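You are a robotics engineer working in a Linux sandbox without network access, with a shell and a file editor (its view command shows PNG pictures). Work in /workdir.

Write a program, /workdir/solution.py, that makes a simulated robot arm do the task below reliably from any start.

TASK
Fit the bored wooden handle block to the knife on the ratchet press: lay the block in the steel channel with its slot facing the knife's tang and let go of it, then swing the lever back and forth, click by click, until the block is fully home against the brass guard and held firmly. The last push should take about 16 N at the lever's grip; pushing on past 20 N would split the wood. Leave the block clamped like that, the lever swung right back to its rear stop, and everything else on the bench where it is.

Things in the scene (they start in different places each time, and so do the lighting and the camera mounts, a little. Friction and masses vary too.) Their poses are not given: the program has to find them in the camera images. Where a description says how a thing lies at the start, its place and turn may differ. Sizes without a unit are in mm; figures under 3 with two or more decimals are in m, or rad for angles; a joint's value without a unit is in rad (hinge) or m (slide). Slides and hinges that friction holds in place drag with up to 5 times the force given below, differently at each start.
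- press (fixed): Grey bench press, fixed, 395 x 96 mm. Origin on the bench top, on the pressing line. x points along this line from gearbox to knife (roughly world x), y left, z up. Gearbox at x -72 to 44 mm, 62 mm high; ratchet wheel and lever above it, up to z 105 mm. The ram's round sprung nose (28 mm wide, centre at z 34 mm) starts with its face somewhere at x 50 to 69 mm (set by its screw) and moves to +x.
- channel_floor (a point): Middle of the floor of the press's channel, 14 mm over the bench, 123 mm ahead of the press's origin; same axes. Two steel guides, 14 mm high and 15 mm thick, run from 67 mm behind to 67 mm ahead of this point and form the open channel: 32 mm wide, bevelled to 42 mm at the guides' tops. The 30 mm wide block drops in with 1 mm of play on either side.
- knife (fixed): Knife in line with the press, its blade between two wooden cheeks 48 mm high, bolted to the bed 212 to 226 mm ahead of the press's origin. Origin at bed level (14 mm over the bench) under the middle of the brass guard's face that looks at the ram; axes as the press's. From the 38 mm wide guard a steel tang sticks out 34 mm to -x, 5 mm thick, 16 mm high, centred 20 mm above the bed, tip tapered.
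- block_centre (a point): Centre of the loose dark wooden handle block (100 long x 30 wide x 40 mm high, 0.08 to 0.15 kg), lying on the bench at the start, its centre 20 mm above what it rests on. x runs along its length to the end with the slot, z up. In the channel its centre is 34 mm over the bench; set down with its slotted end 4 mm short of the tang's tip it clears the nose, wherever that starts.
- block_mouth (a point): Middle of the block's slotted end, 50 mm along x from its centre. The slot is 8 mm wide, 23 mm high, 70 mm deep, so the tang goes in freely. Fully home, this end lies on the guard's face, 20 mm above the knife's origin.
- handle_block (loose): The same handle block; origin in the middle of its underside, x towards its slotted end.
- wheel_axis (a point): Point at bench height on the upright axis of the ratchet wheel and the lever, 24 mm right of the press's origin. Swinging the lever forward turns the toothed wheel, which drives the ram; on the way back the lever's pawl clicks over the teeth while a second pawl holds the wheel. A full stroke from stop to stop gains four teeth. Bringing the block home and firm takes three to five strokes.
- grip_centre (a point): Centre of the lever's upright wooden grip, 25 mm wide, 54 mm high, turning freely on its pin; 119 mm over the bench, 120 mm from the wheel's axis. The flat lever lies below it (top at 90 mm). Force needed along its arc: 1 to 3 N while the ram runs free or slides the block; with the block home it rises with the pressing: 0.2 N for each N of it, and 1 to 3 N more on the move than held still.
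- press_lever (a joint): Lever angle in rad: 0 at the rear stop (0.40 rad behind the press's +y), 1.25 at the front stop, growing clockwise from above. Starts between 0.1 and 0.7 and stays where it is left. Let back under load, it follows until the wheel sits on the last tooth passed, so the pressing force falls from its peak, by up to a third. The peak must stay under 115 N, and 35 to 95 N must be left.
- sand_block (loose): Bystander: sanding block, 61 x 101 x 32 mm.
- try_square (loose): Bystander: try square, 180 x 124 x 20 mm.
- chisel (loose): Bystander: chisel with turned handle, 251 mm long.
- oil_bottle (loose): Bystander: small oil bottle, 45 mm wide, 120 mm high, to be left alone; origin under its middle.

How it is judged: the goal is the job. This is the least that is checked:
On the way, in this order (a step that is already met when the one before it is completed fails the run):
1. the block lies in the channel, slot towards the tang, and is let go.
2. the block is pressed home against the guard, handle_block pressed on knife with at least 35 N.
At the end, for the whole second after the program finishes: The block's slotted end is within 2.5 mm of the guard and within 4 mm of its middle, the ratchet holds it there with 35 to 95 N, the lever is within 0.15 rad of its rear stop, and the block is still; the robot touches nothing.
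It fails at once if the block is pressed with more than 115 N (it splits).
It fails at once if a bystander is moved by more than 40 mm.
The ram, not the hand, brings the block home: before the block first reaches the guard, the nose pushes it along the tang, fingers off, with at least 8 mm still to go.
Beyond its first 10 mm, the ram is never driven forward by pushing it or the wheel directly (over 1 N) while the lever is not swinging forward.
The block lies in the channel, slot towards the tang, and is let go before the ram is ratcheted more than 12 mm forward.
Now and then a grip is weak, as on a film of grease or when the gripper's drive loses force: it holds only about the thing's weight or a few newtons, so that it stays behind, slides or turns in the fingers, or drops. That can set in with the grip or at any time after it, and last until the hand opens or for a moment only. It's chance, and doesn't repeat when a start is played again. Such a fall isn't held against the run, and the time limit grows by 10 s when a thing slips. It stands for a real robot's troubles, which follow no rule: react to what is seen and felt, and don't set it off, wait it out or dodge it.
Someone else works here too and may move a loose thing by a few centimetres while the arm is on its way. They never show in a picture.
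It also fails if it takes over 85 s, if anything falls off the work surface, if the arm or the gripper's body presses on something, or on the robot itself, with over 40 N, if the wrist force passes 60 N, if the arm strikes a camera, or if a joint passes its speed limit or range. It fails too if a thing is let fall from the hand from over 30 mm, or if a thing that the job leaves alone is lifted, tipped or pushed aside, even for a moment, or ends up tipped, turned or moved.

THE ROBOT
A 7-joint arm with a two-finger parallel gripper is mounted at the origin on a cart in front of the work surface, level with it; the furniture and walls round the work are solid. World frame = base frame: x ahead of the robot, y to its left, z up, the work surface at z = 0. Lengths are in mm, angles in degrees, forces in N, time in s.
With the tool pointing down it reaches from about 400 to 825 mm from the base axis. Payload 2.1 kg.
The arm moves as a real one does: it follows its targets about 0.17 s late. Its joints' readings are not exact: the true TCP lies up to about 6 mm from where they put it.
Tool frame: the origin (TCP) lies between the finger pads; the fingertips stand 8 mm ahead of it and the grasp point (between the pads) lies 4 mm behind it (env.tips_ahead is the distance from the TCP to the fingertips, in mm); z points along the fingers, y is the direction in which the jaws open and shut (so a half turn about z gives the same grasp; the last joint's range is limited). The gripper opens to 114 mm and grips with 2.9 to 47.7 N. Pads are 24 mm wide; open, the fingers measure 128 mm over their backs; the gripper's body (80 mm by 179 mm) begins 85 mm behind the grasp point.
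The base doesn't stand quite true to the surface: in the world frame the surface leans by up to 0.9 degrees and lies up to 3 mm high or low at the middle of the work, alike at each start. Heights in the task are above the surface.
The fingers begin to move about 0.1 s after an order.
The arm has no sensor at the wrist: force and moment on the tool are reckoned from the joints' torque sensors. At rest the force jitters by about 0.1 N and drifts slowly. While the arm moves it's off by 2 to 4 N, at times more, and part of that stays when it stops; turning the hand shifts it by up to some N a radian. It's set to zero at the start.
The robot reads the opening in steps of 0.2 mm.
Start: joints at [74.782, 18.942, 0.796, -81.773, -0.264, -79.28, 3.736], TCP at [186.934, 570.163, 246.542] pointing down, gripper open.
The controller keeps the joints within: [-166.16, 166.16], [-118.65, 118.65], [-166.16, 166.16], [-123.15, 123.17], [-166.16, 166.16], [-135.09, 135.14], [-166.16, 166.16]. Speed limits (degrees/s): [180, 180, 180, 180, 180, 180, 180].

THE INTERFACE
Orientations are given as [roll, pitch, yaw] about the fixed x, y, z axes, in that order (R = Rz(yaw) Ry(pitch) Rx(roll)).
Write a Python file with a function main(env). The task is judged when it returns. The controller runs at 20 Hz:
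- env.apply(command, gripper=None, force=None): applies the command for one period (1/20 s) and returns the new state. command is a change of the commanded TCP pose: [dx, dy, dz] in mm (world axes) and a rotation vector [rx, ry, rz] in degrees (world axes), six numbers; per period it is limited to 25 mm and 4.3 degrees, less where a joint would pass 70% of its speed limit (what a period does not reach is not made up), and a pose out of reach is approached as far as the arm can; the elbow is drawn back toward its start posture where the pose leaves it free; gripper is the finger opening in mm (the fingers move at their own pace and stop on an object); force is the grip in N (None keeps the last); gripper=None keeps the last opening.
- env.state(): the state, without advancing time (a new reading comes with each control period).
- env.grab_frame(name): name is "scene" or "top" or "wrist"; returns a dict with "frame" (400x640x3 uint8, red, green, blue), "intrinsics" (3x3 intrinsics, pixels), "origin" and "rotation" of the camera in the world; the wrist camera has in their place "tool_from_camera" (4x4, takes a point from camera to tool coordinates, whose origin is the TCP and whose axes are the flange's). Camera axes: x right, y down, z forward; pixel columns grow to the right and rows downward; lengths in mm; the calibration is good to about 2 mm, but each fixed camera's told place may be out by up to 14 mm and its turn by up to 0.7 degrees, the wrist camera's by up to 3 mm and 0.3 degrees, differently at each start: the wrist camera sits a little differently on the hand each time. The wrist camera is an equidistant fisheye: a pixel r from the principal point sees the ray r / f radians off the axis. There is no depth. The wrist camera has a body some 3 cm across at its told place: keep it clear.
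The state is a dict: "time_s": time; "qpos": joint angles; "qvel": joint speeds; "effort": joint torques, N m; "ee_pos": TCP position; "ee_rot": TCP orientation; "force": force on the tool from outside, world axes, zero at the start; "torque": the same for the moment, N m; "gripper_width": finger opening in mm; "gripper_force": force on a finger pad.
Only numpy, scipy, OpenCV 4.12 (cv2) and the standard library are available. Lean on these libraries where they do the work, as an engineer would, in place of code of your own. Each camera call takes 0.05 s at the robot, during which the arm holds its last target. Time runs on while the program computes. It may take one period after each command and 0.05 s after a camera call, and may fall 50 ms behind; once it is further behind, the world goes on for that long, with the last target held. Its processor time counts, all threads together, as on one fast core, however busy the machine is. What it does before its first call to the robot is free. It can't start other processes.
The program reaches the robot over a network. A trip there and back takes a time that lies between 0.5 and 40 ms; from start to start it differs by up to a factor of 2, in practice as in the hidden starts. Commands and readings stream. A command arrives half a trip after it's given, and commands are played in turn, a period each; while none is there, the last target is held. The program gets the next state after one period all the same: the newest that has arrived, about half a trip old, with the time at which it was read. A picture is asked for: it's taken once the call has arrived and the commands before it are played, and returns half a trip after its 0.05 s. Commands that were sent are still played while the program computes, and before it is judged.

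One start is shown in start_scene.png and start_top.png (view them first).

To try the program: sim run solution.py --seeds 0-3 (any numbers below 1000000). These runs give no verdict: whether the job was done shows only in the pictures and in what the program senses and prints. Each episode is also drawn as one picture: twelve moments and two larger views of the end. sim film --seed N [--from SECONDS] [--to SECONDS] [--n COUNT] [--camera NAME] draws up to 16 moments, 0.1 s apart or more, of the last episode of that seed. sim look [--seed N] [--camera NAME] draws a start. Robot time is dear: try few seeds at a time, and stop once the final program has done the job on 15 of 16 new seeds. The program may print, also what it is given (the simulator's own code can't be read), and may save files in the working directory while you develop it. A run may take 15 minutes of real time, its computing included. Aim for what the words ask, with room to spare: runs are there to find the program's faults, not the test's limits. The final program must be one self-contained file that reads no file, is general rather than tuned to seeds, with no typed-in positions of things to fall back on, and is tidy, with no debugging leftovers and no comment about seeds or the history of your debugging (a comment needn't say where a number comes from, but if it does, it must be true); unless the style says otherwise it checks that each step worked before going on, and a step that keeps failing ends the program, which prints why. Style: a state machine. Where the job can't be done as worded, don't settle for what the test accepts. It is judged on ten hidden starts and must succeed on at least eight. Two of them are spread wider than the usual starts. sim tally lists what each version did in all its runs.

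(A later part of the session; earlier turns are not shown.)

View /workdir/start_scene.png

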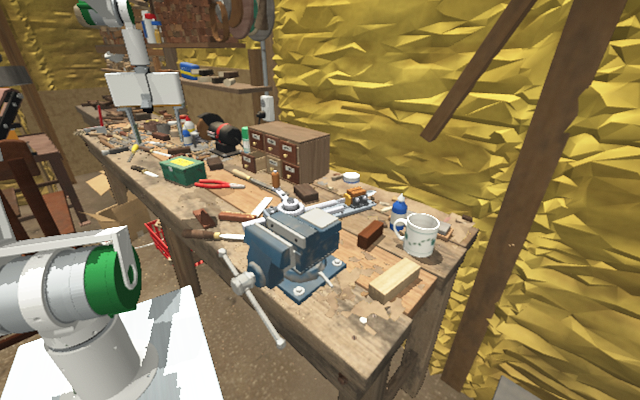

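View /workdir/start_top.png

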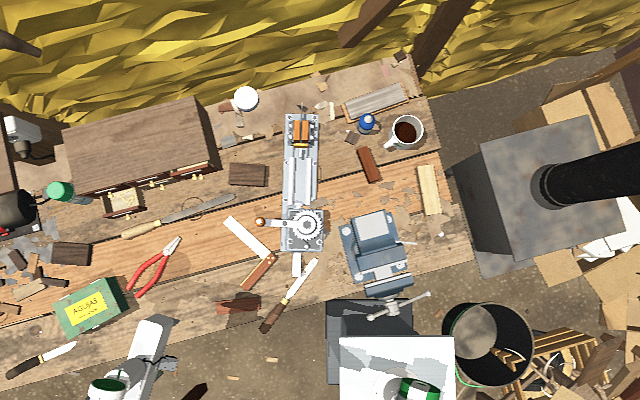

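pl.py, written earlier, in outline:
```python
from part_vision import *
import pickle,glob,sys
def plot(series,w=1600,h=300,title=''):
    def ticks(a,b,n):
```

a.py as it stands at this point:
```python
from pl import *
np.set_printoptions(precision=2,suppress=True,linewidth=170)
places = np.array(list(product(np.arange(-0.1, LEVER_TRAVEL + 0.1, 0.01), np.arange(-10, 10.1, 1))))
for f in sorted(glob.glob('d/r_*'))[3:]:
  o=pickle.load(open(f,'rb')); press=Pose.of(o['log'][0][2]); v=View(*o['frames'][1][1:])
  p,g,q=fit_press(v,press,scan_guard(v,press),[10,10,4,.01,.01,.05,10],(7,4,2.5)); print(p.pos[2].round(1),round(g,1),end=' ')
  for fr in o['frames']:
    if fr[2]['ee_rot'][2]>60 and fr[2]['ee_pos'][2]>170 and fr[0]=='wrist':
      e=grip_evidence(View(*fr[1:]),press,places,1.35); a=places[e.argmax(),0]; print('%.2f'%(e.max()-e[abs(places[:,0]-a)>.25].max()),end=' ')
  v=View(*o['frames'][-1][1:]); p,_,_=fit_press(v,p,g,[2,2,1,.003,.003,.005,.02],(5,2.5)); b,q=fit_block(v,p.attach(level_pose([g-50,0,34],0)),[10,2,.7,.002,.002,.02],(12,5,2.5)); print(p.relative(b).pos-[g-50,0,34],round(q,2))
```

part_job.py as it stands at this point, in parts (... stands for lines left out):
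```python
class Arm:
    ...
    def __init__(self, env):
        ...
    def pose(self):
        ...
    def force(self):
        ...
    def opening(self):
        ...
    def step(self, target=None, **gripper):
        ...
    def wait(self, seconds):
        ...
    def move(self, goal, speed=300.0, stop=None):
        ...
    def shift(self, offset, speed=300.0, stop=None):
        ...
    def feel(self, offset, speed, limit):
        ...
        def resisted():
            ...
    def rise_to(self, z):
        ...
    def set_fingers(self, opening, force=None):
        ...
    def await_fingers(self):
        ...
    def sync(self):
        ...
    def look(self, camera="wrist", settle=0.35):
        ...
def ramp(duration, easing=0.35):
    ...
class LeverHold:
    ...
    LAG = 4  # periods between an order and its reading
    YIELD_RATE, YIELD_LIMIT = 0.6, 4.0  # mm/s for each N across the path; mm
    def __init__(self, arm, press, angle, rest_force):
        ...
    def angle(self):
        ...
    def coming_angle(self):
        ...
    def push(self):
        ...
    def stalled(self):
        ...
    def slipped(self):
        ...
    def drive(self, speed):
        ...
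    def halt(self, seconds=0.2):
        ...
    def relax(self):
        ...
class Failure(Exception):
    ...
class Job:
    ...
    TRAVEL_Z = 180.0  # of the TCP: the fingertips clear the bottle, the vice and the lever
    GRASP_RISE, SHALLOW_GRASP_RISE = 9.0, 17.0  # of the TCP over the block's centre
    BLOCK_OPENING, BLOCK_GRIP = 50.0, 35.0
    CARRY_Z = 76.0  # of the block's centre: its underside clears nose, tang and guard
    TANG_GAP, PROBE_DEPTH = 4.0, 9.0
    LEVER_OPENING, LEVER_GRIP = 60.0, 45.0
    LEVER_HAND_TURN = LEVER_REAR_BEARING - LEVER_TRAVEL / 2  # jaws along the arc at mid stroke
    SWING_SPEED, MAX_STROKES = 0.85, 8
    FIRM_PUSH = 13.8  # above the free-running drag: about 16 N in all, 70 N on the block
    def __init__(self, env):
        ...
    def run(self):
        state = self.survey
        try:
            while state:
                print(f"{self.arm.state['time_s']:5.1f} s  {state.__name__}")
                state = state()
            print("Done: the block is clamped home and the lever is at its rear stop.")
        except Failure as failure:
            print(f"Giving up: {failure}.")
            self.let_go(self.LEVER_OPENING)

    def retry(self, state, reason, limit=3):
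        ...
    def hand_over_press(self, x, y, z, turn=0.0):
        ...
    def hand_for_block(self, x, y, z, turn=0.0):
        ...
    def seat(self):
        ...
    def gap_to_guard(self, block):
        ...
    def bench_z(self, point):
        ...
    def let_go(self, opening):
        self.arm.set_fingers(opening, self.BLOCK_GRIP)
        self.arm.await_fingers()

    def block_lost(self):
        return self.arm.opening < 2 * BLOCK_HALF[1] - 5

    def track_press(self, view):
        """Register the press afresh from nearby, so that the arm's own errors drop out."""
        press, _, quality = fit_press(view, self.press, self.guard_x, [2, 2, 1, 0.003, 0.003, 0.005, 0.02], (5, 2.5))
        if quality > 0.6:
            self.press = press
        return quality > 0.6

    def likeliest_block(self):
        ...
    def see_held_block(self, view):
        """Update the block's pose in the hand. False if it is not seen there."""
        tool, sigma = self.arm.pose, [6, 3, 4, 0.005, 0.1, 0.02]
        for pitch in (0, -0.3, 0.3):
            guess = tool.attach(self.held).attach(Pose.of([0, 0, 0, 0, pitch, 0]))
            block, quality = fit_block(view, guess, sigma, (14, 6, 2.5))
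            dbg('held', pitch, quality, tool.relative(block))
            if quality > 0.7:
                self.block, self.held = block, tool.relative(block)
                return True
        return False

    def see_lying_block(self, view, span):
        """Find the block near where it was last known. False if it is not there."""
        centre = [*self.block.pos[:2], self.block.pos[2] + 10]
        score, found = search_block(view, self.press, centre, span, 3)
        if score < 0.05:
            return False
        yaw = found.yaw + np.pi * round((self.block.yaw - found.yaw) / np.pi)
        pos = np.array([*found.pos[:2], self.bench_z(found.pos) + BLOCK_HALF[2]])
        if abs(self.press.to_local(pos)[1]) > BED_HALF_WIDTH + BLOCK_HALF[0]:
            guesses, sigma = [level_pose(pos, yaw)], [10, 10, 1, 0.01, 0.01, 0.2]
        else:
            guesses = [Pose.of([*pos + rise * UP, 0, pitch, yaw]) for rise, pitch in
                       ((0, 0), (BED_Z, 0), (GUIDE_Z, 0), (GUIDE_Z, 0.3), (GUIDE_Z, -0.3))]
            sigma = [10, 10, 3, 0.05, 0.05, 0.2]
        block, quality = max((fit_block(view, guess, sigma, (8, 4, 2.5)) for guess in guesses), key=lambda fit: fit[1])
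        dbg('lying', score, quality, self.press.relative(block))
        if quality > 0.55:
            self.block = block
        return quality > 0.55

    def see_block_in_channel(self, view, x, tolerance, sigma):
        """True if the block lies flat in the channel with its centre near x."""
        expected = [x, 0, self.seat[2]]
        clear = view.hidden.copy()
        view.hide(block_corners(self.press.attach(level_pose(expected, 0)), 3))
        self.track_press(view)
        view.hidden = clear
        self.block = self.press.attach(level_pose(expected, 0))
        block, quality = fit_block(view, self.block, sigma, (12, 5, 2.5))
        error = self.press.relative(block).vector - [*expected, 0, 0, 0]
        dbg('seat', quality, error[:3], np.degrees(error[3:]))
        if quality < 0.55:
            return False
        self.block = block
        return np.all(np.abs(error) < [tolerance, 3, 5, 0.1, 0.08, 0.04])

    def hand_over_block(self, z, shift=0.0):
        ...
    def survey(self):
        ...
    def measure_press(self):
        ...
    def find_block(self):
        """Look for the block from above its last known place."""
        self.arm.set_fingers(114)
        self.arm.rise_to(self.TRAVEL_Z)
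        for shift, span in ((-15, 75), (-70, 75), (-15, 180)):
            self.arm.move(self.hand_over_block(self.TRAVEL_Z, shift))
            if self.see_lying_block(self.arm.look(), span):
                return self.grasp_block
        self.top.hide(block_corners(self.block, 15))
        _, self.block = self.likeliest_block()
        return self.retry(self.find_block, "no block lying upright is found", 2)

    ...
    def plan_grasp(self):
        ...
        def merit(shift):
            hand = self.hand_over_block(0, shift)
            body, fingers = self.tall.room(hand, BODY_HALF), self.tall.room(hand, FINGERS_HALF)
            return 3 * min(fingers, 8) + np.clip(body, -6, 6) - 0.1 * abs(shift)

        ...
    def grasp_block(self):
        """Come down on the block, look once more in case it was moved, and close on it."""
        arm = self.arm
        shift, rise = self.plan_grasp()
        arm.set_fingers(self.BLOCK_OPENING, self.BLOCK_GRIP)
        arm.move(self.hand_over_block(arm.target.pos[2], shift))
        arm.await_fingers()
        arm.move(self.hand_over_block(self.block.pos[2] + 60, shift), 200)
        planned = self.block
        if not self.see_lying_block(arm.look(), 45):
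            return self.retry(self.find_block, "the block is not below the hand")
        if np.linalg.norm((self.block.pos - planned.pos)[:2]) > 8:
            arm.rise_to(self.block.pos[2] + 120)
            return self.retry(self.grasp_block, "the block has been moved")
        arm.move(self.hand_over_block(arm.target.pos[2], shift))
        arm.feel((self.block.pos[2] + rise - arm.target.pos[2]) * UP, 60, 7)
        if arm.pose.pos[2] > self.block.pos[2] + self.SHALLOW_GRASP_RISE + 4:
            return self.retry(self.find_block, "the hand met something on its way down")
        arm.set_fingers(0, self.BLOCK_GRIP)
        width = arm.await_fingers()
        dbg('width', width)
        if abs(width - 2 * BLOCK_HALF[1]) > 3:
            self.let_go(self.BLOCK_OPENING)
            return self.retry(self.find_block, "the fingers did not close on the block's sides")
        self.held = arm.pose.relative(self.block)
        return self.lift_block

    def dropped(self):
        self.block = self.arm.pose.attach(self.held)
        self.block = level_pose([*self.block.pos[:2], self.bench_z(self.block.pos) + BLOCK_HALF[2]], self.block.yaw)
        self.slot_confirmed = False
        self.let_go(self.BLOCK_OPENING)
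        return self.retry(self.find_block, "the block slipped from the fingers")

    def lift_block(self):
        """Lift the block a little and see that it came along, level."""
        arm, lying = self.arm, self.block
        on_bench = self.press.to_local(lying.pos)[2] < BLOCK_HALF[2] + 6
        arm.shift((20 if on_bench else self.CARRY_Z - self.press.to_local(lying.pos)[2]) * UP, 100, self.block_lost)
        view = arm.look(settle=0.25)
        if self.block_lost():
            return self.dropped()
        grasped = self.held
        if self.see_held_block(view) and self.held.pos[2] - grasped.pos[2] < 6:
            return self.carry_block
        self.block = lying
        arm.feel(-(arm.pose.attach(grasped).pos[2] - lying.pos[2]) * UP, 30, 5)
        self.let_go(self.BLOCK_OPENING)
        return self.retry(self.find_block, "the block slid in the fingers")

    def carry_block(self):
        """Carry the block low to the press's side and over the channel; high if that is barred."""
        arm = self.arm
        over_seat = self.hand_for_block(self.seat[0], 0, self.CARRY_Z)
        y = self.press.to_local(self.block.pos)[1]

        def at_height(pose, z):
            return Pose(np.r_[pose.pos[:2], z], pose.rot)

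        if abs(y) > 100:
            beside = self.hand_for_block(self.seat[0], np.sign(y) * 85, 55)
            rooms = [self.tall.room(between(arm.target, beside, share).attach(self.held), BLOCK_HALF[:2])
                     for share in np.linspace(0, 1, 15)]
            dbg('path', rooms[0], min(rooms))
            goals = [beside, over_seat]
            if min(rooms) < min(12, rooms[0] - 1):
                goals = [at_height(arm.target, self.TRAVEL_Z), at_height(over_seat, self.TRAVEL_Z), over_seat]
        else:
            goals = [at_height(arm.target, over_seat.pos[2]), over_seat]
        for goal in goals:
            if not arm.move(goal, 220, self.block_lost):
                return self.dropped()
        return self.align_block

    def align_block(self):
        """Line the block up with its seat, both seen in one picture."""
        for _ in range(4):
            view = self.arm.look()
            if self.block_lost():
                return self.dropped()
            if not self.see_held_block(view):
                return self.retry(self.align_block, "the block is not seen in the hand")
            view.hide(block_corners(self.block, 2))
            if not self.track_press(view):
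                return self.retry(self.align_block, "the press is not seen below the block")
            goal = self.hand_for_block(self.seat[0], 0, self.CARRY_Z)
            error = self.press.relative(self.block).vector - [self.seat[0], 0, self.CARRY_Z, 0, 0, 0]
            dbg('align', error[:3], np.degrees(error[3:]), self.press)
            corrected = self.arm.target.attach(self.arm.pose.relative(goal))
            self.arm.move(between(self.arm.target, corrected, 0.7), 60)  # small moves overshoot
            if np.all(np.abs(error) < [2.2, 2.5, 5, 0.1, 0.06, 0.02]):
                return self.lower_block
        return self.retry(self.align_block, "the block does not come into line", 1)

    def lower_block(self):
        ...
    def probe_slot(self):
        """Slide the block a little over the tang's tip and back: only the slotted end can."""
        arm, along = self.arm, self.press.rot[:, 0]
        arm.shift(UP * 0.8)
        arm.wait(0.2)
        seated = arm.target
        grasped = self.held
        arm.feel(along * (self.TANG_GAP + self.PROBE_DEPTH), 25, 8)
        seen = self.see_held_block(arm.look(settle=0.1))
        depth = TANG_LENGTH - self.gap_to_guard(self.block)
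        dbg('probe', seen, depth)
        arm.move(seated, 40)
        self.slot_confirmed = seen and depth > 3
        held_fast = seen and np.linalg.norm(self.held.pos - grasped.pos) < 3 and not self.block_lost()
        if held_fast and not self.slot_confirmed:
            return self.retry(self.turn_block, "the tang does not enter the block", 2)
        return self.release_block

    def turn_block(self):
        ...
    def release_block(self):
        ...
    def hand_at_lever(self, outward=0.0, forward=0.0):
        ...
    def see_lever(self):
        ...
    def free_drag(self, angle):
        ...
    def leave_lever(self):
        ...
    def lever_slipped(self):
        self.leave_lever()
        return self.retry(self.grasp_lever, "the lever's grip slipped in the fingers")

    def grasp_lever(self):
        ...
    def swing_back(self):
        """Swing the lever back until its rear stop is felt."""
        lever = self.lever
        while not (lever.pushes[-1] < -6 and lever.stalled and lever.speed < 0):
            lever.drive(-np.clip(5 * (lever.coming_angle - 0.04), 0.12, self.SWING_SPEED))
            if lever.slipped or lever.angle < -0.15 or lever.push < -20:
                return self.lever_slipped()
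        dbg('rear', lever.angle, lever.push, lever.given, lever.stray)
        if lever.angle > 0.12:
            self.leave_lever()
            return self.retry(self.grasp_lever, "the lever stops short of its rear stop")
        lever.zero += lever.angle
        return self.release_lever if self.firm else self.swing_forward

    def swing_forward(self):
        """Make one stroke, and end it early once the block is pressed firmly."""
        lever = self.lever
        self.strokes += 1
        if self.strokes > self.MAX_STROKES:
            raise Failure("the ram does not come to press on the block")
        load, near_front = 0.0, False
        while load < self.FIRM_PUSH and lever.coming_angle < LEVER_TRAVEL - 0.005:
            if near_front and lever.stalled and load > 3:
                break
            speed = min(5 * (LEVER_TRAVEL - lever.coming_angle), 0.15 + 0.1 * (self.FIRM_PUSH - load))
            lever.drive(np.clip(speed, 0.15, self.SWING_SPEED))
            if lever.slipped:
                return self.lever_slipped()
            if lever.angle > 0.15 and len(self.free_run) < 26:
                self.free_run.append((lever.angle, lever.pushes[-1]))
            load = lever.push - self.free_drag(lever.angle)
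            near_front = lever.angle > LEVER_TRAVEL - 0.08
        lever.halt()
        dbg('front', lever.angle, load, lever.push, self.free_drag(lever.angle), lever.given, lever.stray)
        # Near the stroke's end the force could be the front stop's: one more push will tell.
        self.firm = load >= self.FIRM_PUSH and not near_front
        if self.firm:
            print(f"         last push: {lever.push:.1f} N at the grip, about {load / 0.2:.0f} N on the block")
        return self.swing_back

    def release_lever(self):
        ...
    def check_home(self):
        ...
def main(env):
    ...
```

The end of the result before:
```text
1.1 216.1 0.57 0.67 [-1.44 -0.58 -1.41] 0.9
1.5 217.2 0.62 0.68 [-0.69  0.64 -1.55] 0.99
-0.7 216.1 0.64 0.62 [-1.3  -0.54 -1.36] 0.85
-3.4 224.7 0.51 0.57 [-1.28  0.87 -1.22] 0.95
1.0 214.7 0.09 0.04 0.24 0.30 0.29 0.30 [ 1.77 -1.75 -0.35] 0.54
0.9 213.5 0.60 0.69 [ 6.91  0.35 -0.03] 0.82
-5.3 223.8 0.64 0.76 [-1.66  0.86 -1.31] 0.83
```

```bash
cd /workdir; python3 - <<'E'
s=open('part_job.py').read()
def rep(a,b):
    global s
    assert s.count(a)==1,(s.count(a),a)
    s=s.replace(a,b)
rep('''        view.hidden = clear
''','''        view.hidden = clear
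        guard = product((self.guard_x - 2, self.guard_x + GUARD_THICKNESS), (-20, 20), (GUARD_Z,))
        view.hide(self.press.to_world(list(guard)))  # its brass is too like the wood
''')
open('part_job.py','w').write(s)
E
cat > inj_turn.py <<'E'

_probe=Job.probe_slot; _n=[0]
def probe_slot(self):
    _n[0]+=1
    if _n[0]==1: return self.turn_block
    return _probe(self)
Job.probe_slot=probe_slot
E
cat part_vision.py part_job.py dev_tail.py > dev.py; cat dev.py inj_turn.py > dev_t.py;  sim run dev.py --seeds 106 | grep -v -e ' \. held' -e '\. rear' -e swing_ -e drawn;  sim run dev_t.py --seeds 7 | grep -v -e '\. rear' -e swing_ 
```

```text
seed 106: ran (49.28 s, 0.5 s of it while the program computed)
  peaks (forces smoothed over 0.04 s; joint_speed as a share of its limit): {'wrist_N': 16.44, 'joint_speed': 0.45}
  printed:
      0.0 s  survey
               . survey 0.435 0.348 [454.38 290.55   0.     0.     0.     4.  ] [661.   96.5  30.    0.    0.   51.4]
      0.1 s  measure_press
               . press 0.894 215.176 [460.95 297.4   -0.18  -0.12   0.41   3.16]
      2.7 s  find_block
               . lying 0.255 0.962 [ 189.81 -209.87   18.88   -0.28    0.2    45.43]
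      4.4 s  grasp_block
               . room -20.0 True -19.49 -0.239
               . lying 0.275 1.0 [ 190.34 -209.99   20.05   -0.23   -0.04   45.46]
               . width 29.784
      8.7 s  lift_block
      9.5 s  carry_block
               . path 12.208 12.208
     11.4 s  align_block
               . align [-2.63 -1.02  0.9 ] [-0.1  -0.52 -0.03] [462.03 297.23  -0.38  -0.07   0.41   3.14]
               . align [ 0.46 -1.05  0.32] [0.03 0.06 0.01] [462.   297.32  -0.39  -0.04   0.41   3.17]
     12.7 s  lower_block
               . lower True 0.718
     15.7 s  probe_slot
               . probe True 8.849
     18.2 s  release_block
               . seat 1.0 [-0.23  0.32  0.28] [ 0.09  0.02 -0.14]
     20.1 s  grasp_lever
               . lever 0.366 0.268 0.14 -1.0
               . lever 0.934 0.337 0.14 0.0
               . front 1.248 -0.232 2.733 2.935 [-0.4   0.29] 1.536
               . front 1.235 0.034 3.503 2.929 [-0.4   0.09] 1.551
               . front 1.091 13.823 17.172 2.871 [-3.77  3.4 ] 1.442
             last push: 17.2 N at the grip, about 69 N on the block
     42.5 s  release_lever
               . drift [-0.64 -0.84 -0.35]
               . lever 0.526 0.276 -0.02 -1.0
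               . lever 1.163 0.242 -0.02 -2.0
     45.9 s  check_home
               . seat 1.0 [0.82 0.42 0.06] [-0.    0.    0.09]
    Done: the block is clamped home and the lever is at its rear stop.
1 run
seed 7: stopped at 95.01 s: out of time (95.01 s, 0.62 s of it while the program computed)
  peaks (forces smoothed over 0.04 s; joint_speed as a share of its limit): {'wrist_N': 17.76, 'joint_speed': 0.41}
  printed:
      0.0 s  survey
               . survey 0.435 0.337 [453.55 296.65   0.     0.     0.    -2.  ] [638.    63.18  30.     0.     0.    38.89]
      0.1 s  measure_press
               . press 0.951 219.56 [449.55 295.63  -1.1   -0.31   0.36  -3.03]
      2.6 s  find_block
               . lying 0.297 0.974 [ 192.61 -228.11   17.78   -0.03    0.04   36.85]
      4.5 s  grasp_block
               . room -8.0 True -10.505 8.118
               . lying 0.283 0.91 [ 192.61 -228.11   18.31   -0.18   -0.13   36.76]
               . width 29.784
      8.8 s  lift_block
               . held 0 0.979 [ 10.36  -1.37  15.98 179.84  -0.09  -0.14]
      9.6 s  carry_block
               . path 21.125 20.3
     11.4 s  align_block
               . held 0 1.0 [ 10.39  -1.3   15.15 179.8   -0.4   -0.29]
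               . align [-2.13 -1.64  1.28] [0.03 0.25 0.16] [450.79 296.23  -1.36  -0.35   0.4   -3.05]
     12.1 s  lower_block
               . lower True -2.932
     15.3 s  probe_slot
     15.3 s  turn_block
     23.7 s  find_block
               . lying 0.315 1.0 [125.09   1.81  46.23   1.26   1.23 -90.11]
     26.3 s  grasp_block
               . room 0.0 False 108.456 153.331
               . lying 0.321 1.0 [125.02   0.81  48.02   0.51  -0.85 -90.2 ]
               . width 29.784
     30.6 s  lift_block
               . held 0 1.0 [  -1.35   -1.45    7.04 -179.82    1.31   -0.05]
     31.5 s  carry_block
     33.6 s  align_block
               . held 0 0.977 [  -1.06   -1.26    6.59 -179.91   -0.     -0.37]
               . align [ 0.91 -2.68  1.62] [-0.06  1.21  0.18] [450.6  296.36  -1.81  -0.32   0.39  -2.99]
               . held 0 0.977 [  -1.16   -1.28    6.49 -179.94    0.02   -0.27]
               . align [-2.77  4.46 -1.33] [-0.04  0.64  0.28] [451.18 294.9   -1.45  -0.34   0.32  -3.05]
               . held 0 1.0 [  -1.4    -1.28    6.64 -179.96    0.86   -0.34]
               . align [ 0.95 -4.16  0.85] [-0.12 -0.72 -0.2 ] [450.93 295.94  -1.9   -0.32   0.3   -3.06]
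               . held 0 1.0 [  -1.18   -1.23    6.61 -179.98    0.18   -0.27]
               . align [0.02 0.08 0.43] [ 0.    0.43 -0.01] [451.08 296.07  -1.98  -0.35   0.29  -3.07]
     36.3 s  lower_block
               . lower True 2.256
     39.1 s  probe_slot
               . held 0 0.932 [ -1.33  -1.46   6.57 179.97   0.39  -0.05]
               . probe True 0.155
             setback: the tang does not enter the block
     41.0 s  turn_block
     49.0 s  find_block
               . lying 0.321 1.0 [125.52   3.32  44.84   0.49  -1.07 -89.82]
     51.5 s  grasp_block
               . room 0.0 False 109.654 154.631
               . lying 0.33 1.0 [125.16   1.55  48.16  -0.13  -1.16 -89.86]
               . width 29.784
     55.9 s  lift_block
               . held 0 0.953 [ -1.09  -1.25   6.74 179.68   1.21  -0.05]
     56.9 s  carry_block
     58.9 s  align_block
               . held 0 1.0 [ -1.17  -1.23   6.78 179.72   0.29  -0.28]
               . align [ 0.74 -2.92  1.06] [0.12 0.78 0.1 ] [450.62 296.46  -2.13  -0.35   0.3   -3.02]
               . held 0 1.0 [ -1.05  -1.14   6.79 179.75  -0.26  -0.29]
               . align [-2.22  4.25 -0.04] [0.17 0.96 0.29] [451.11 294.93  -2.15  -0.41   0.27  -3.05]
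               . held 0 1.0 [ -1.19  -1.21   6.97 179.8    0.23  -0.34]
               . align [ 0.45 -2.93 -2.34] [-0.12 -0.03 -0.07] [450.9  296.12  -1.89  -0.34   0.22  -3.06]
               . held 0 1.0 [ -1.12  -1.15   6.83 179.78   0.39  -0.34]
               . align [ 0.09 -0.6   1.25] [ 0.   -0.34  0.03] [451.14 296.17  -1.82  -0.32   0.22  -3.09]
     61.6 s  lower_block
               . lower True 1.388
     64.6 s  probe_slot
               . held 0 0.932 [ -1.25  -1.29   6.9  179.75   0.59  -0.04]
               . probe True 9.3
     67.1 s  release_block
               . seat 0.987 [-0.39 -0.31  0.9 ] [-0.07 -0.63 -0.23]
     68.9 s  grasp_lever
               . lever 1.1 0.532 0.65 -4.0
               . front 1.253 -0.221 2.865 2.454 [-2.11 -0.9 ] 0.927
               . front 1.253 -0.376 2.118 2.454 [-2.09 -1.21] 0.904
               . front 1.132 14.167 16.934 2.566 [-3.18  1.9 ] 0.983
             last push: 16.9 N at the grip, about 71 N on the block
     90.7 s  release_lever
               . drift [ 1.05 -1.81 -0.39]
               . lever 1.122 0.356 -0.02 -3.0
     93.3 s  check_home
seed 7 drawn, picture: /workdir/pics/film_18_7.png
1 run
```

```bash
cd /workdir; python3 - <<'E'
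s=open('part_job.py').read()
def rep(a,b):
    global s
    assert s.count(a)==1,(s.count(a),a)
    s=s.replace(a,b)
rep('''        if held_fast and not self.slot_confirmed:''','''        level_with_tang = abs(self.press.to_local(self.block.to_world([BLOCK_HALF[0], 0, 0]))[2] - self.seat[2]) < 3.5
        if held_fast and level_with_tang and not self.slot_confirmed:''')
open('part_job.py','w').write(s)
E
cat > inj_drop.py <<'E'

_init=Job.__init__; J=[]
def init(self,env): _init(self,env); J.append(self)
Job.__init__=init
_ap=Rec.apply; st=dict(n=0)
def ap(s,c,**k):
    j=J[0]
    if j.held is not None and st['n']<9:
        y=j.press.to_local(j.arm.pose.pos)[1]
        if st['n']>0 or (y>YDROP and j.arm.opening<33):
            st['n']+=1
            if st['n']==1: k=dict(gripper=38); print('INJECT',y)
            if st['n']==5: k=dict(gripper=0)
    return _ap(s,c,**k)
Rec.apply=ap
Job.grasp_lever=lambda self:None
E
cat > inj_lever.py <<'E'

_init=Job.__init__; J=[]
def init(self,env): _init(self,env); J.append(self)
Job.__init__=init
_ap=Rec.apply; st=dict(n=0)
def ap(s,c,**k):
    j=J[0]
    if j.lever and st['n']==0 and j.lever.push>11:
        st['n']=1; k=dict(force=2.9); print('INJECT')
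    return _ap(s,c,**k)
Rec.apply=ap
E
cat part_vision.py part_job.py dev_tail.py > dev.py; i=8; for y in -105 -75 -50; do (cat dev.py inj_drop.py; echo "YDROP=$y") > dev_d.py; sim run dev_d.py --seeds $i; i=$((i+1)); done | grep -v -e survey -e '\. press' ; cat dev.py inj_lever.py > dev_l.py; sim run dev_l.py --seeds 11 | sed -n '1,2p;/grasp_lever/,$p'
```

```text
seed 8: ran (29.52 s, 0.55 s of it while the program computed)
  peaks (forces smoothed over 0.04 s; joint_speed as a share of its limit): {'wrist_N': 6.8, 'joint_speed': 0.19}; upsets: ['handle_block was moved 16 mm at 3.9 s']
  printed:
      0.1 s  measure_press
      2.7 s  find_block
               . lying 0.269 0.987 [  93.12 -216.84   18.46    1.29   -0.43   -9.66]
      4.5 s  grasp_block
               . room 0.0 False 49.4 76.639
               . lying 0.255 0.987 [  93.07 -216.84   18.64    0.11   -0.61   -9.62]
               . width 29.784
      8.9 s  lift_block
               . held 0 0.955 [  0.95  -1.49   8.38 179.72   0.54   0.13]
      9.7 s  carry_block
               . path 40.289 38.545
    INJECT -100.0809763649589
             setback: the block slipped from the fingers
     11.9 s  find_block
               . lying 0.373 0.974 [127.72 -90.3   16.19  -1.48   1.25   1.18]
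     13.7 s  grasp_block
               . room 0.0 False 28.066 73.612
               . lying 0.387 0.987 [127.56 -87.25  18.58  -0.26  -1.71   1.24]
               . width 29.784
     18.2 s  lift_block
               . held 0 0.978 [  1.93  -1.48   7.74 179.54  -0.33   0.06]
     19.1 s  carry_block
     20.3 s  align_block
               . held 0 1.0 [  1.76  -1.29   7.96 179.57  -0.01  -0.2 ]
               . align [-1.64 -2.36  1.21] [ 0.14 -0.35  0.11] [479.57 263.93  -0.49  -0.3    0.66   3.31]
     21.0 s  lower_block
               . lower True 1.473
     23.9 s  probe_slot
               . held 0 0.913 [  1.82  -1.45   7.71 179.56  -0.     0.1 ]
               . probe True 8.385
     26.4 s  release_block
               . seat 0.987 [-1.87 -0.71 -0.86] [ 0.05 -2.19  0.13]
     28.2 s  <lambda>
    Done: the block is clamped home and the lever is at its rear stop.
seed 8 drawn, picture: /workdir/pics/film_19_8.png
1 run
seed 9: ran (30.02 s, 1.17 s of it while the program computed)
  peaks (forces smoothed over 0.04 s; joint_speed as a share of its limit): {'wrist_N': 2.74, 'joint_speed': 0.33}; upsets: ['handle_block was moved 22 mm at 3.8 s']
  printed:
      0.1 s  measure_press
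      2.7 s  find_block
               . lying 0.258 0.885 [ 151.92 -219.64   18.42    0.28    0.09   26.36]
      4.5 s  grasp_block
               . room 0.0 False 37.486 67.836
               . lying 0.248 0.962 [ 152.25 -219.57   19.68    0.24   -0.21   26.16]
               . width 29.784
      8.9 s  lift_block
               . held 0 0.911 [  1.8    0.79   8.09 179.98  -0.35  -0.37]
      9.7 s  carry_block
               . path 35.096 34.941
    INJECT -67.07820477265687
     11.5 s  align_block
             setback: the block slipped from the fingers
     12.7 s  find_block
               . lying 0.082 0.615 [128.4   -4.69  30.58   1.41   1.78  -0.03]
     14.2 s  grasp_block
               . room 0.0 False 83.423 134.822
               . lying 0.127 0.446 [128.11   9.14  33.45   3.45   2.97   2.33]
             setback: the block is not below the hand
     16.5 s  find_block
               . lying 0.125 0.577 [128.39   9.48  32.55   0.3    1.85   0.2 ]
     18.2 s  grasp_block
               . room 0.0 False 95.983 141.511
               . lying 0.113 0.397 [129.47  -0.9   55.95   0.21  -4.43  -0.36]
             setback: the block is not below the hand
     20.4 s  find_block
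               . lying 0.143 0.641 [126.61  -2.88  40.79   4.94 -28.81   2.58]
     22.0 s  grasp_block
               . room 0.0 False 84.51 135.869
               . lying 0.117 0.485 [128.03  10.03  33.16   1.14   1.75   0.51]
             setback: the block is not below the hand
     24.2 s  find_block
               . lying 0.126 0.603 [128.55  -5.51  30.06   1.01   1.56   0.12]
     25.9 s  grasp_block
               . room 0.0 False 82.683 134.784
               . lying 0.124 0.333 [126.12   9.29  29.34   5.13  -1.65   4.08]
    Giving up: the block is not below the hand.
seed 9 drawn, picture: /workdir/pics/film_20_9.png
1 run
seed 10: ran (29.19 s, 0.54 s of it while the program computed)
  peaks (forces smoothed over 0.04 s; joint_speed as a share of its limit): {'wrist_N': 8.06, 'joint_speed': 0.26}
  printed:
      0.1 s  measure_press
      2.7 s  find_block
               . lying 0.274 0.987 [ 160.46 -186.43   18.61    0.09   -0.57   14.33]
      4.3 s  grasp_block
               . room 0.0 False 65.119 92.668
               . lying 0.271 0.987 [ 160.83 -186.95   19.06    0.09   -0.6    14.57]
               . width 29.784
      8.7 s  lift_block
               . held 0 1.0 [   1.41   -2.7     8.07 -179.88   -0.35   -0.1 ]
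      9.6 s  carry_block
               . path 53.962 53.962
    INJECT -46.29386281527703
     11.2 s  align_block
             setback: the block slipped from the fingers
     12.3 s  find_block
               . lying 0.441 1.0 [130.96  -0.61  31.59   0.99  -1.29   0.07]
     13.9 s  grasp_block
               . room 0.0 False 82.28 127.215
               . lying 0.431 0.974 [131.07  -1.17  32.76  -0.62  -1.96   0.29]
               . width 29.784
     18.4 s  lift_block
               . held 0 1.0 [  1.43  -2.25   8.27 179.29  -0.85  -0.13]
     19.5 s  carry_block
     20.0 s  align_block
               . held 0 0.979 [  1.37  -2.21   7.88 179.32  -0.32  -0.12]
               . align [-1.69 -1.64  1.47] [-0.05 -0.44 -0.15] [472.67 261.47  -2.69  -0.15   0.51  -7.34]
     20.6 s  lower_block
               . lower True 0.927
     23.6 s  probe_slot
               . held 0 0.936 [  1.37  -2.35   7.92 179.39  -0.29   0.05]
               . probe True 8.583
     26.1 s  release_block
               . seat 0.987 [-1.58  0.64 -0.22] [ 0.05 -1.4   0.11]
     27.9 s  <lambda>
    Done: the block is clamped home and the lever is at its rear stop.
seed 10 drawn, picture: /workdir/pics/film_21_10.png
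1 run
seed 11: ran (55.5 s, 0.6 s of it while the program computed)
  peaks (forces smoothed over 0.04 s; joint_speed as a share of its limit): {'wrist_N': 18.29, 'joint_speed': 0.27}
     19.7 s  grasp_lever
               . lever 1.115 0.508 0.32 -5.0
     25.2 s  swing_back
               . rear -0.01 -5.151 [-1.25 -1.88] 1.934
     26.7 s  swing_forward
               . front 1.248 0.344 2.423 2.649 [-0.12  0.51] 1.042
     28.8 s  swing_back
               . rear 0.0 -4.5 [-0.13 -2.1 ] 1.78
     31.4 s  swing_forward
               . front 1.26 -1.25 1.412 2.658 [-2.27  0.14] 1.062
     33.5 s  swing_back
               . rear 0.0 -4.491 [ 0.33 -1.78] 1.862
     36.1 s  swing_forward
    INJECT
             setback: the lever's grip slipped in the fingers
     39.1 s  grasp_lever
               . lever 1.03 0.303 0.71 -3.0
     43.2 s  swing_back
               . rear 0.001 -4.948 [-1.62 -2.61] 3.066
     45.1 s  swing_forward
               . front 0.655 13.887 16.878 2.197 [-4.    3.43] 1.559
             last push: 16.9 N at the grip, about 69 N on the block
     47.1 s  swing_back
               . rear -0.0 -5.479 [-2.43 -3.16] 3.212
     49.5 s  release_lever
               . drift [ 0.94 -0.7  -1.82]
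               . lever 1.107 0.302 -0.0 -5.0
     52.1 s  check_home
               . seat 1.0 [ 0.58 -0.09 -0.15] [-0.   -0.    0.14]
    Done: the block is clamped home and the lever is at its rear stop.
seed 11 drawn, picture: /workdir/pics/film_22_11.png
1 run
```

```bash
cd /workdir; cat > a.py <<'E'
from pl import *
o=pickle.load(open(sorted(glob.glob('d/r_*'))[-3],'rb'))
cv2.imwrite('m.png',np.hstack([cv2.resize(cv2.convertScaleAbs(f[1]['frame'][60:340,220:420,::-1],alpha=1.5),None,fx=3,fy=3,interpolation=cv2.INTER_CUBIC) for f in o['frames'][6:9]]))
E
python3 a.py
```

View /workdir/m.png

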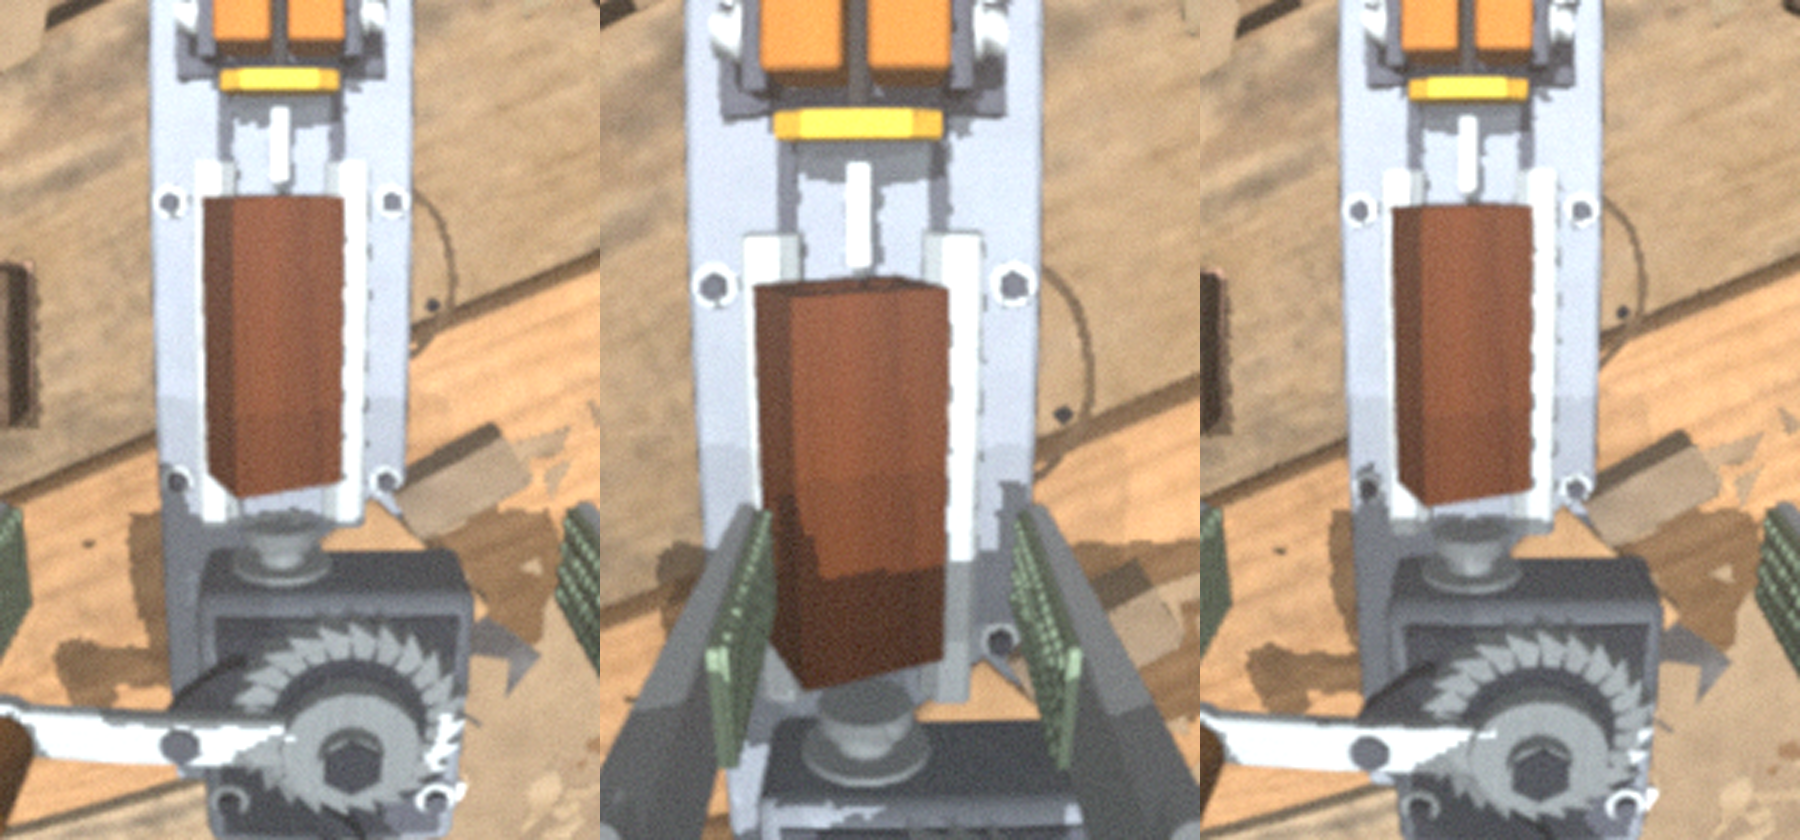

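```bash
cd /workdir; python3 - <<'E'
s=open('part_job.py').read()
def rep(a,b):
    global s
    assert s.count(a)==1,(s.count(a),a)
    s=s.replace(a,b)
rep('''            guesses = [Pose.of([*pos + rise * UP, 0, pitch, yaw]) for rise, pitch in
                       ((0, 0), (BED_Z, 0), (GUIDE_Z, 0), (GUIDE_Z, 0.3), (GUIDE_Z, -0.3))]
            sigma = [10, 10, 3, 0.05, 0.05, 0.2]
        block, quality = max((fit_block(view, guess, sigma, (8, 4, 2.5)) for guess in guesses), key=lambda fit: fit[1])
        dbg('lying', score, quality, self.press.relative(block))
        if quality > 0.55:
            self.block = block
        return quality > 0.55
''','''            # By the press it may lie flat at three heights, lean on an edge or be propped up.
            rests = [(0, 0, 0), (BED_Z, 0, 0), (GUIDE_Z, 0, 0)]
            rests += [(BED_Z, roll, 0) for roll in (-0.45, 0.45)] + [(GUIDE_Z, 0, pitch) for pitch in (-0.3, 0.3)]
            guesses = [Pose.of([*pos + rise * UP, roll, pitch, yaw]) for rise, roll, pitch in rests]
            sigma = [10, 10, 3, 0.05, 0.05, 0.2]
        best = 0.0
        for guess in guesses:
            block, quality = fit_block(view, guess, sigma, (8, 4, 2.5))
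            dbg('lying', score, quality, self.press.relative(block))
            if quality > max(best, 0.65):
                self.block, best = block, quality
            if best > 0.9:
                break
        return best > 0
''')
rep('''            return 3 * min(fingers, 8) + np.clip(body, -6, 6) - 0.1 * abs(shift)''','''            return 3 * min(fingers, 6) + 4 * (body >= 3) - 0.4 * abs(shift)''')
rep('''        arm.set_fingers(self.BLOCK_OPENING, self.BLOCK_GRIP)
        arm.move(self.hand_over_block(arm.target.pos[2], shift))''','''        lean = abs(self.block.rot[2, 1])
        arm.set_fingers(self.BLOCK_OPENING + 2 * BLOCK_HALF[2] * lean, self.BLOCK_GRIP)
        arm.move(self.hand_over_block(arm.target.pos[2], shift))''')
rep('''        self.held = arm.pose.relative(self.block)
''','''        self.block = Pose.of(self.block.vector * [1, 1, 1, 0, 1, 1])  # the jaws take out any lean
        self.held = arm.pose.relative(self.block)
''')
a=s.index('    def dropped'); b=s.index('    def carry_block')
s=s[:a]+'''    def lift_block(self):
        """Lift the block a little and see that it came along."""
        arm, grasped, grasp_z = self.arm, self.held, self.arm.target.pos[2]
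        height = self.press.to_local(self.block.pos)[2]
        arm.shift((20 if height < BLOCK_HALF[2] + 6 else self.CARRY_Z - height) * UP, 100, self.block_lost)
        view = arm.look(settle=0.25)
        if self.block_lost():
            return self.dropped()
        if not self.see_held_block(view) or np.linalg.norm(self.held.pos - grasped.pos) > 7:
            return self.set_down(grasp_z)
        return self.carry_block

'''+s[b:]
rep('''    def track_press(''','''    def start_again(self, reason):
        """Open the hand and go back to looking for the block below it."""
        block = self.arm.pose.attach(self.held)
        self.block = level_pose([*block.pos[:2], self.bench_z(block.pos) + BLOCK_HALF[2]], block.yaw)
        self.slot_confirmed = False
        self.let_go(self.BLOCK_OPENING)
        return self.retry(self.find_block, reason)

    def dropped(self):
        return self.start_again("the block slipped from the fingers")

    def set_down(self, lowest_z):
        """Lower a badly held block until it rests on something."""
        self.arm.feel((lowest_z - self.arm.target.pos[2]) * UP, 30, 5)
        return self.start_again("the block shifted in the fingers")

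    def track_press(''')
rep('''            if not self.see_held_block(view):
                return self.retry(self.align_block, "the block is not seen in the hand")
''','''            if not self.see_held_block(view) or abs(self.block.rot[2, 0]) > 0.25:
                return self.set_down(self.press.to_world(self.seat)[2] + self.GRASP_RISE)
''')
rep('''            print(f"Giving up: {failure}.")
            self.let_go(self.LEVER_OPENING)
''','''            print(f"Giving up: {failure}.")
''')
rep('''            raise Failure("the ram''','''            self.leave_lever()
            raise Failure("the ram''')
rep('''            if quality > 0.7:
                self.block, self.held''','''            if quality > 0.65:
                self.block, self.held''')
rep('"no block lying upright is found"','"no upright block is found"')
open('part_job.py','w').write(s)
E
cat part_vision.py part_job.py dev_tail.py > dev.py; i=12; for y in -84 -79; do (cat dev.py inj_drop.py; echo "YDROP=$y") > dev_d.py; sim run dev_d.py --seeds $i; i=$((i+1)); done | grep -v -e survey -e '\. press'
```

```text
seed 12: ran (30.69 s, 1.31 s of it while the program computed)
  peaks (forces smoothed over 0.04 s; joint_speed as a share of its limit): {'wrist_N': 1.91, 'joint_speed': 0.45}
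  printed:
      0.1 s  measure_press
      2.7 s  find_block
               . lying 0.221 1.0 [ 191.99 -230.14   18.08   -0.16   -0.11   44.93]
      4.5 s  grasp_block
               . room -4.0 False 3.948 42.136
               . lying 0.226 0.974 [ 192.48 -230.2    19.13   -0.11   -0.41   44.81]
               . width 29.784
      9.0 s  lift_block
               . held 0 0.978 [   5.77   -0.92    8.29 -179.99    0.18    0.14]
      9.8 s  carry_block
               . path 46.734 32.959
    INJECT -82.25659385694297
     11.6 s  align_block
             setback: the block slipped from the fingers
     12.8 s  find_block
               . lying 0.06 0.308 [122.5  -97.53  19.98   1.9    0.99   5.02]
               . lying 0.06 0.244 [120.83 -94.05  33.82   0.63  -1.84   3.3 ]
               . lying 0.06 0.128 [117.44 -94.62  47.95  -0.6   -2.31  23.72]
               . lying 0.06 0.115 [119.01 -97.13  33.99 -25.53  -0.78  22.82]
               . lying 0.06 0.154 [123.65 -96.36  29.18  23.84  -1.5    8.16]
               . lying 0.06 0.346 [117.04 -90.75  47.54  -1.74 -19.38   6.17]
               . lying 0.06 0.115 [115.54 -96.47  48.26   0.46  15.99  25.53]
               . lying 0.205 0.739 [ 122.7  -102.05   14.18   -0.24    3.58   -5.23]
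               . lying 0.205 0.701 [122.27 -93.    34.86   4.29   0.25  -4.06]
               . lying 0.205 0.582 [122.59 -89.81  47.04  -1.29  -0.2   -3.48]
               . lying 0.205 0.746 [122.11 -97.19  35.06 -30.13   0.88  -4.28]
               . lying 0.205 0.691 [122.12 -95.09  26.35  11.1    0.51  -4.43]
               . lying 0.205 0.591 [119.7  -89.67  46.9   -2.47 -16.59   2.51]
               . lying 0.205 0.561 [120.39 -88.92  48.39  -0.16  10.52  -7.33]
     16.4 s  grasp_block
               . room 8.0 False 5.551 51.805
               . lying 0.27 0.449 [ 127.75 -102.15   19.17    0.05   -0.48   -4.12]
             setback: the block is not below the hand
     18.8 s  find_block
               . lying 0.25 0.513 [ 121.42 -101.96   19.96    0.12   -0.34   -4.18]
               . lying 0.233 0.5 [ 121.58 -102.78   18.47    0.18   -0.59   -4.06]
               . lying 0.25 0.526 [ 121.53 -101.82   20.03    0.18   -0.27   -3.99]
             setback: no upright block is found
     22.2 s  find_block
               . lying 0.208 0.564 [121.85 -95.95  21.03  -1.45  -0.32  -3.67]
             setback: no upright block is found
     25.8 s  find_block
    Giving up: no upright block is found.
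seed 12 drawn, picture: /workdir/pics/film_23_12.png
1 run
seed 13: ran (31.71 s, 0.42 s of it while the program computed)
  peaks (forces smoothed over 0.04 s; joint_speed as a share of its limit): {'wrist_N': 6.75, 'joint_speed': 0.46}; upsets: ['handle_block was moved 32 mm at 3.2 s']
  printed:
      0.1 s  measure_press
      2.7 s  find_block
               . lying 0.286 1.0 [ 144.08 -185.24   19.13    0.27   -0.54   43.69]
      4.4 s  grasp_block
               . room 0.0 True -10.88 35.931
               . lying 0.333 0.987 [ 143.88 -185.47   18.63    0.2    -0.48   43.63]
               . width 29.784
      8.7 s  lift_block
               . held 0 1.0 [  1.71   0.99  16.62 179.92  -0.57  -0.03]
      9.5 s  carry_block
               . path 56.464 54.26
    INJECT -74.89794198951179
     11.3 s  align_block
             setback: the block slipped from the fingers
     12.5 s  find_block
               . lying 0.289 0.972 [ 132.15 -105.99   18.85   -0.16   -0.29    8.  ]
     15.9 s  grasp_block
               . room 0.0 False 44.74 94.673
               . lying 0.35 0.962 [ 133.32 -104.34   19.35    0.22   -0.45    7.68]
               . width 29.784
     20.6 s  lift_block
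               . held 0 0.956 [   1.04    0.96    7.97 -179.96    0.3     0.02]
     21.4 s  carry_block
               . path 68.328 68.328
     22.5 s  align_block
               . held 0 0.978 [  1.43   1.06   8.41 179.97  -1.2   -0.09]
               . align [-0.65 -2.43 -0.  ] [-0.07  1.54  0.04] [473.18 260.87   0.23  -0.46   0.42  -5.68]
     23.2 s  lower_block
               . lower True 1.114
     26.1 s  probe_slot
               . held 0 0.933 [  1.06   1.01   8.75 179.97  -0.17   0.01]
               . probe True 8.883
     28.6 s  release_block
               . seat 0.987 [-1.31 -0.87 -0.53] [ 0.26 -1.87  0.04]
     30.4 s  <lambda>
    Done: the block is clamped home and the lever is at its rear stop.
seed 13 drawn, picture: /workdir/pics/film_24_13.png
1 run
```

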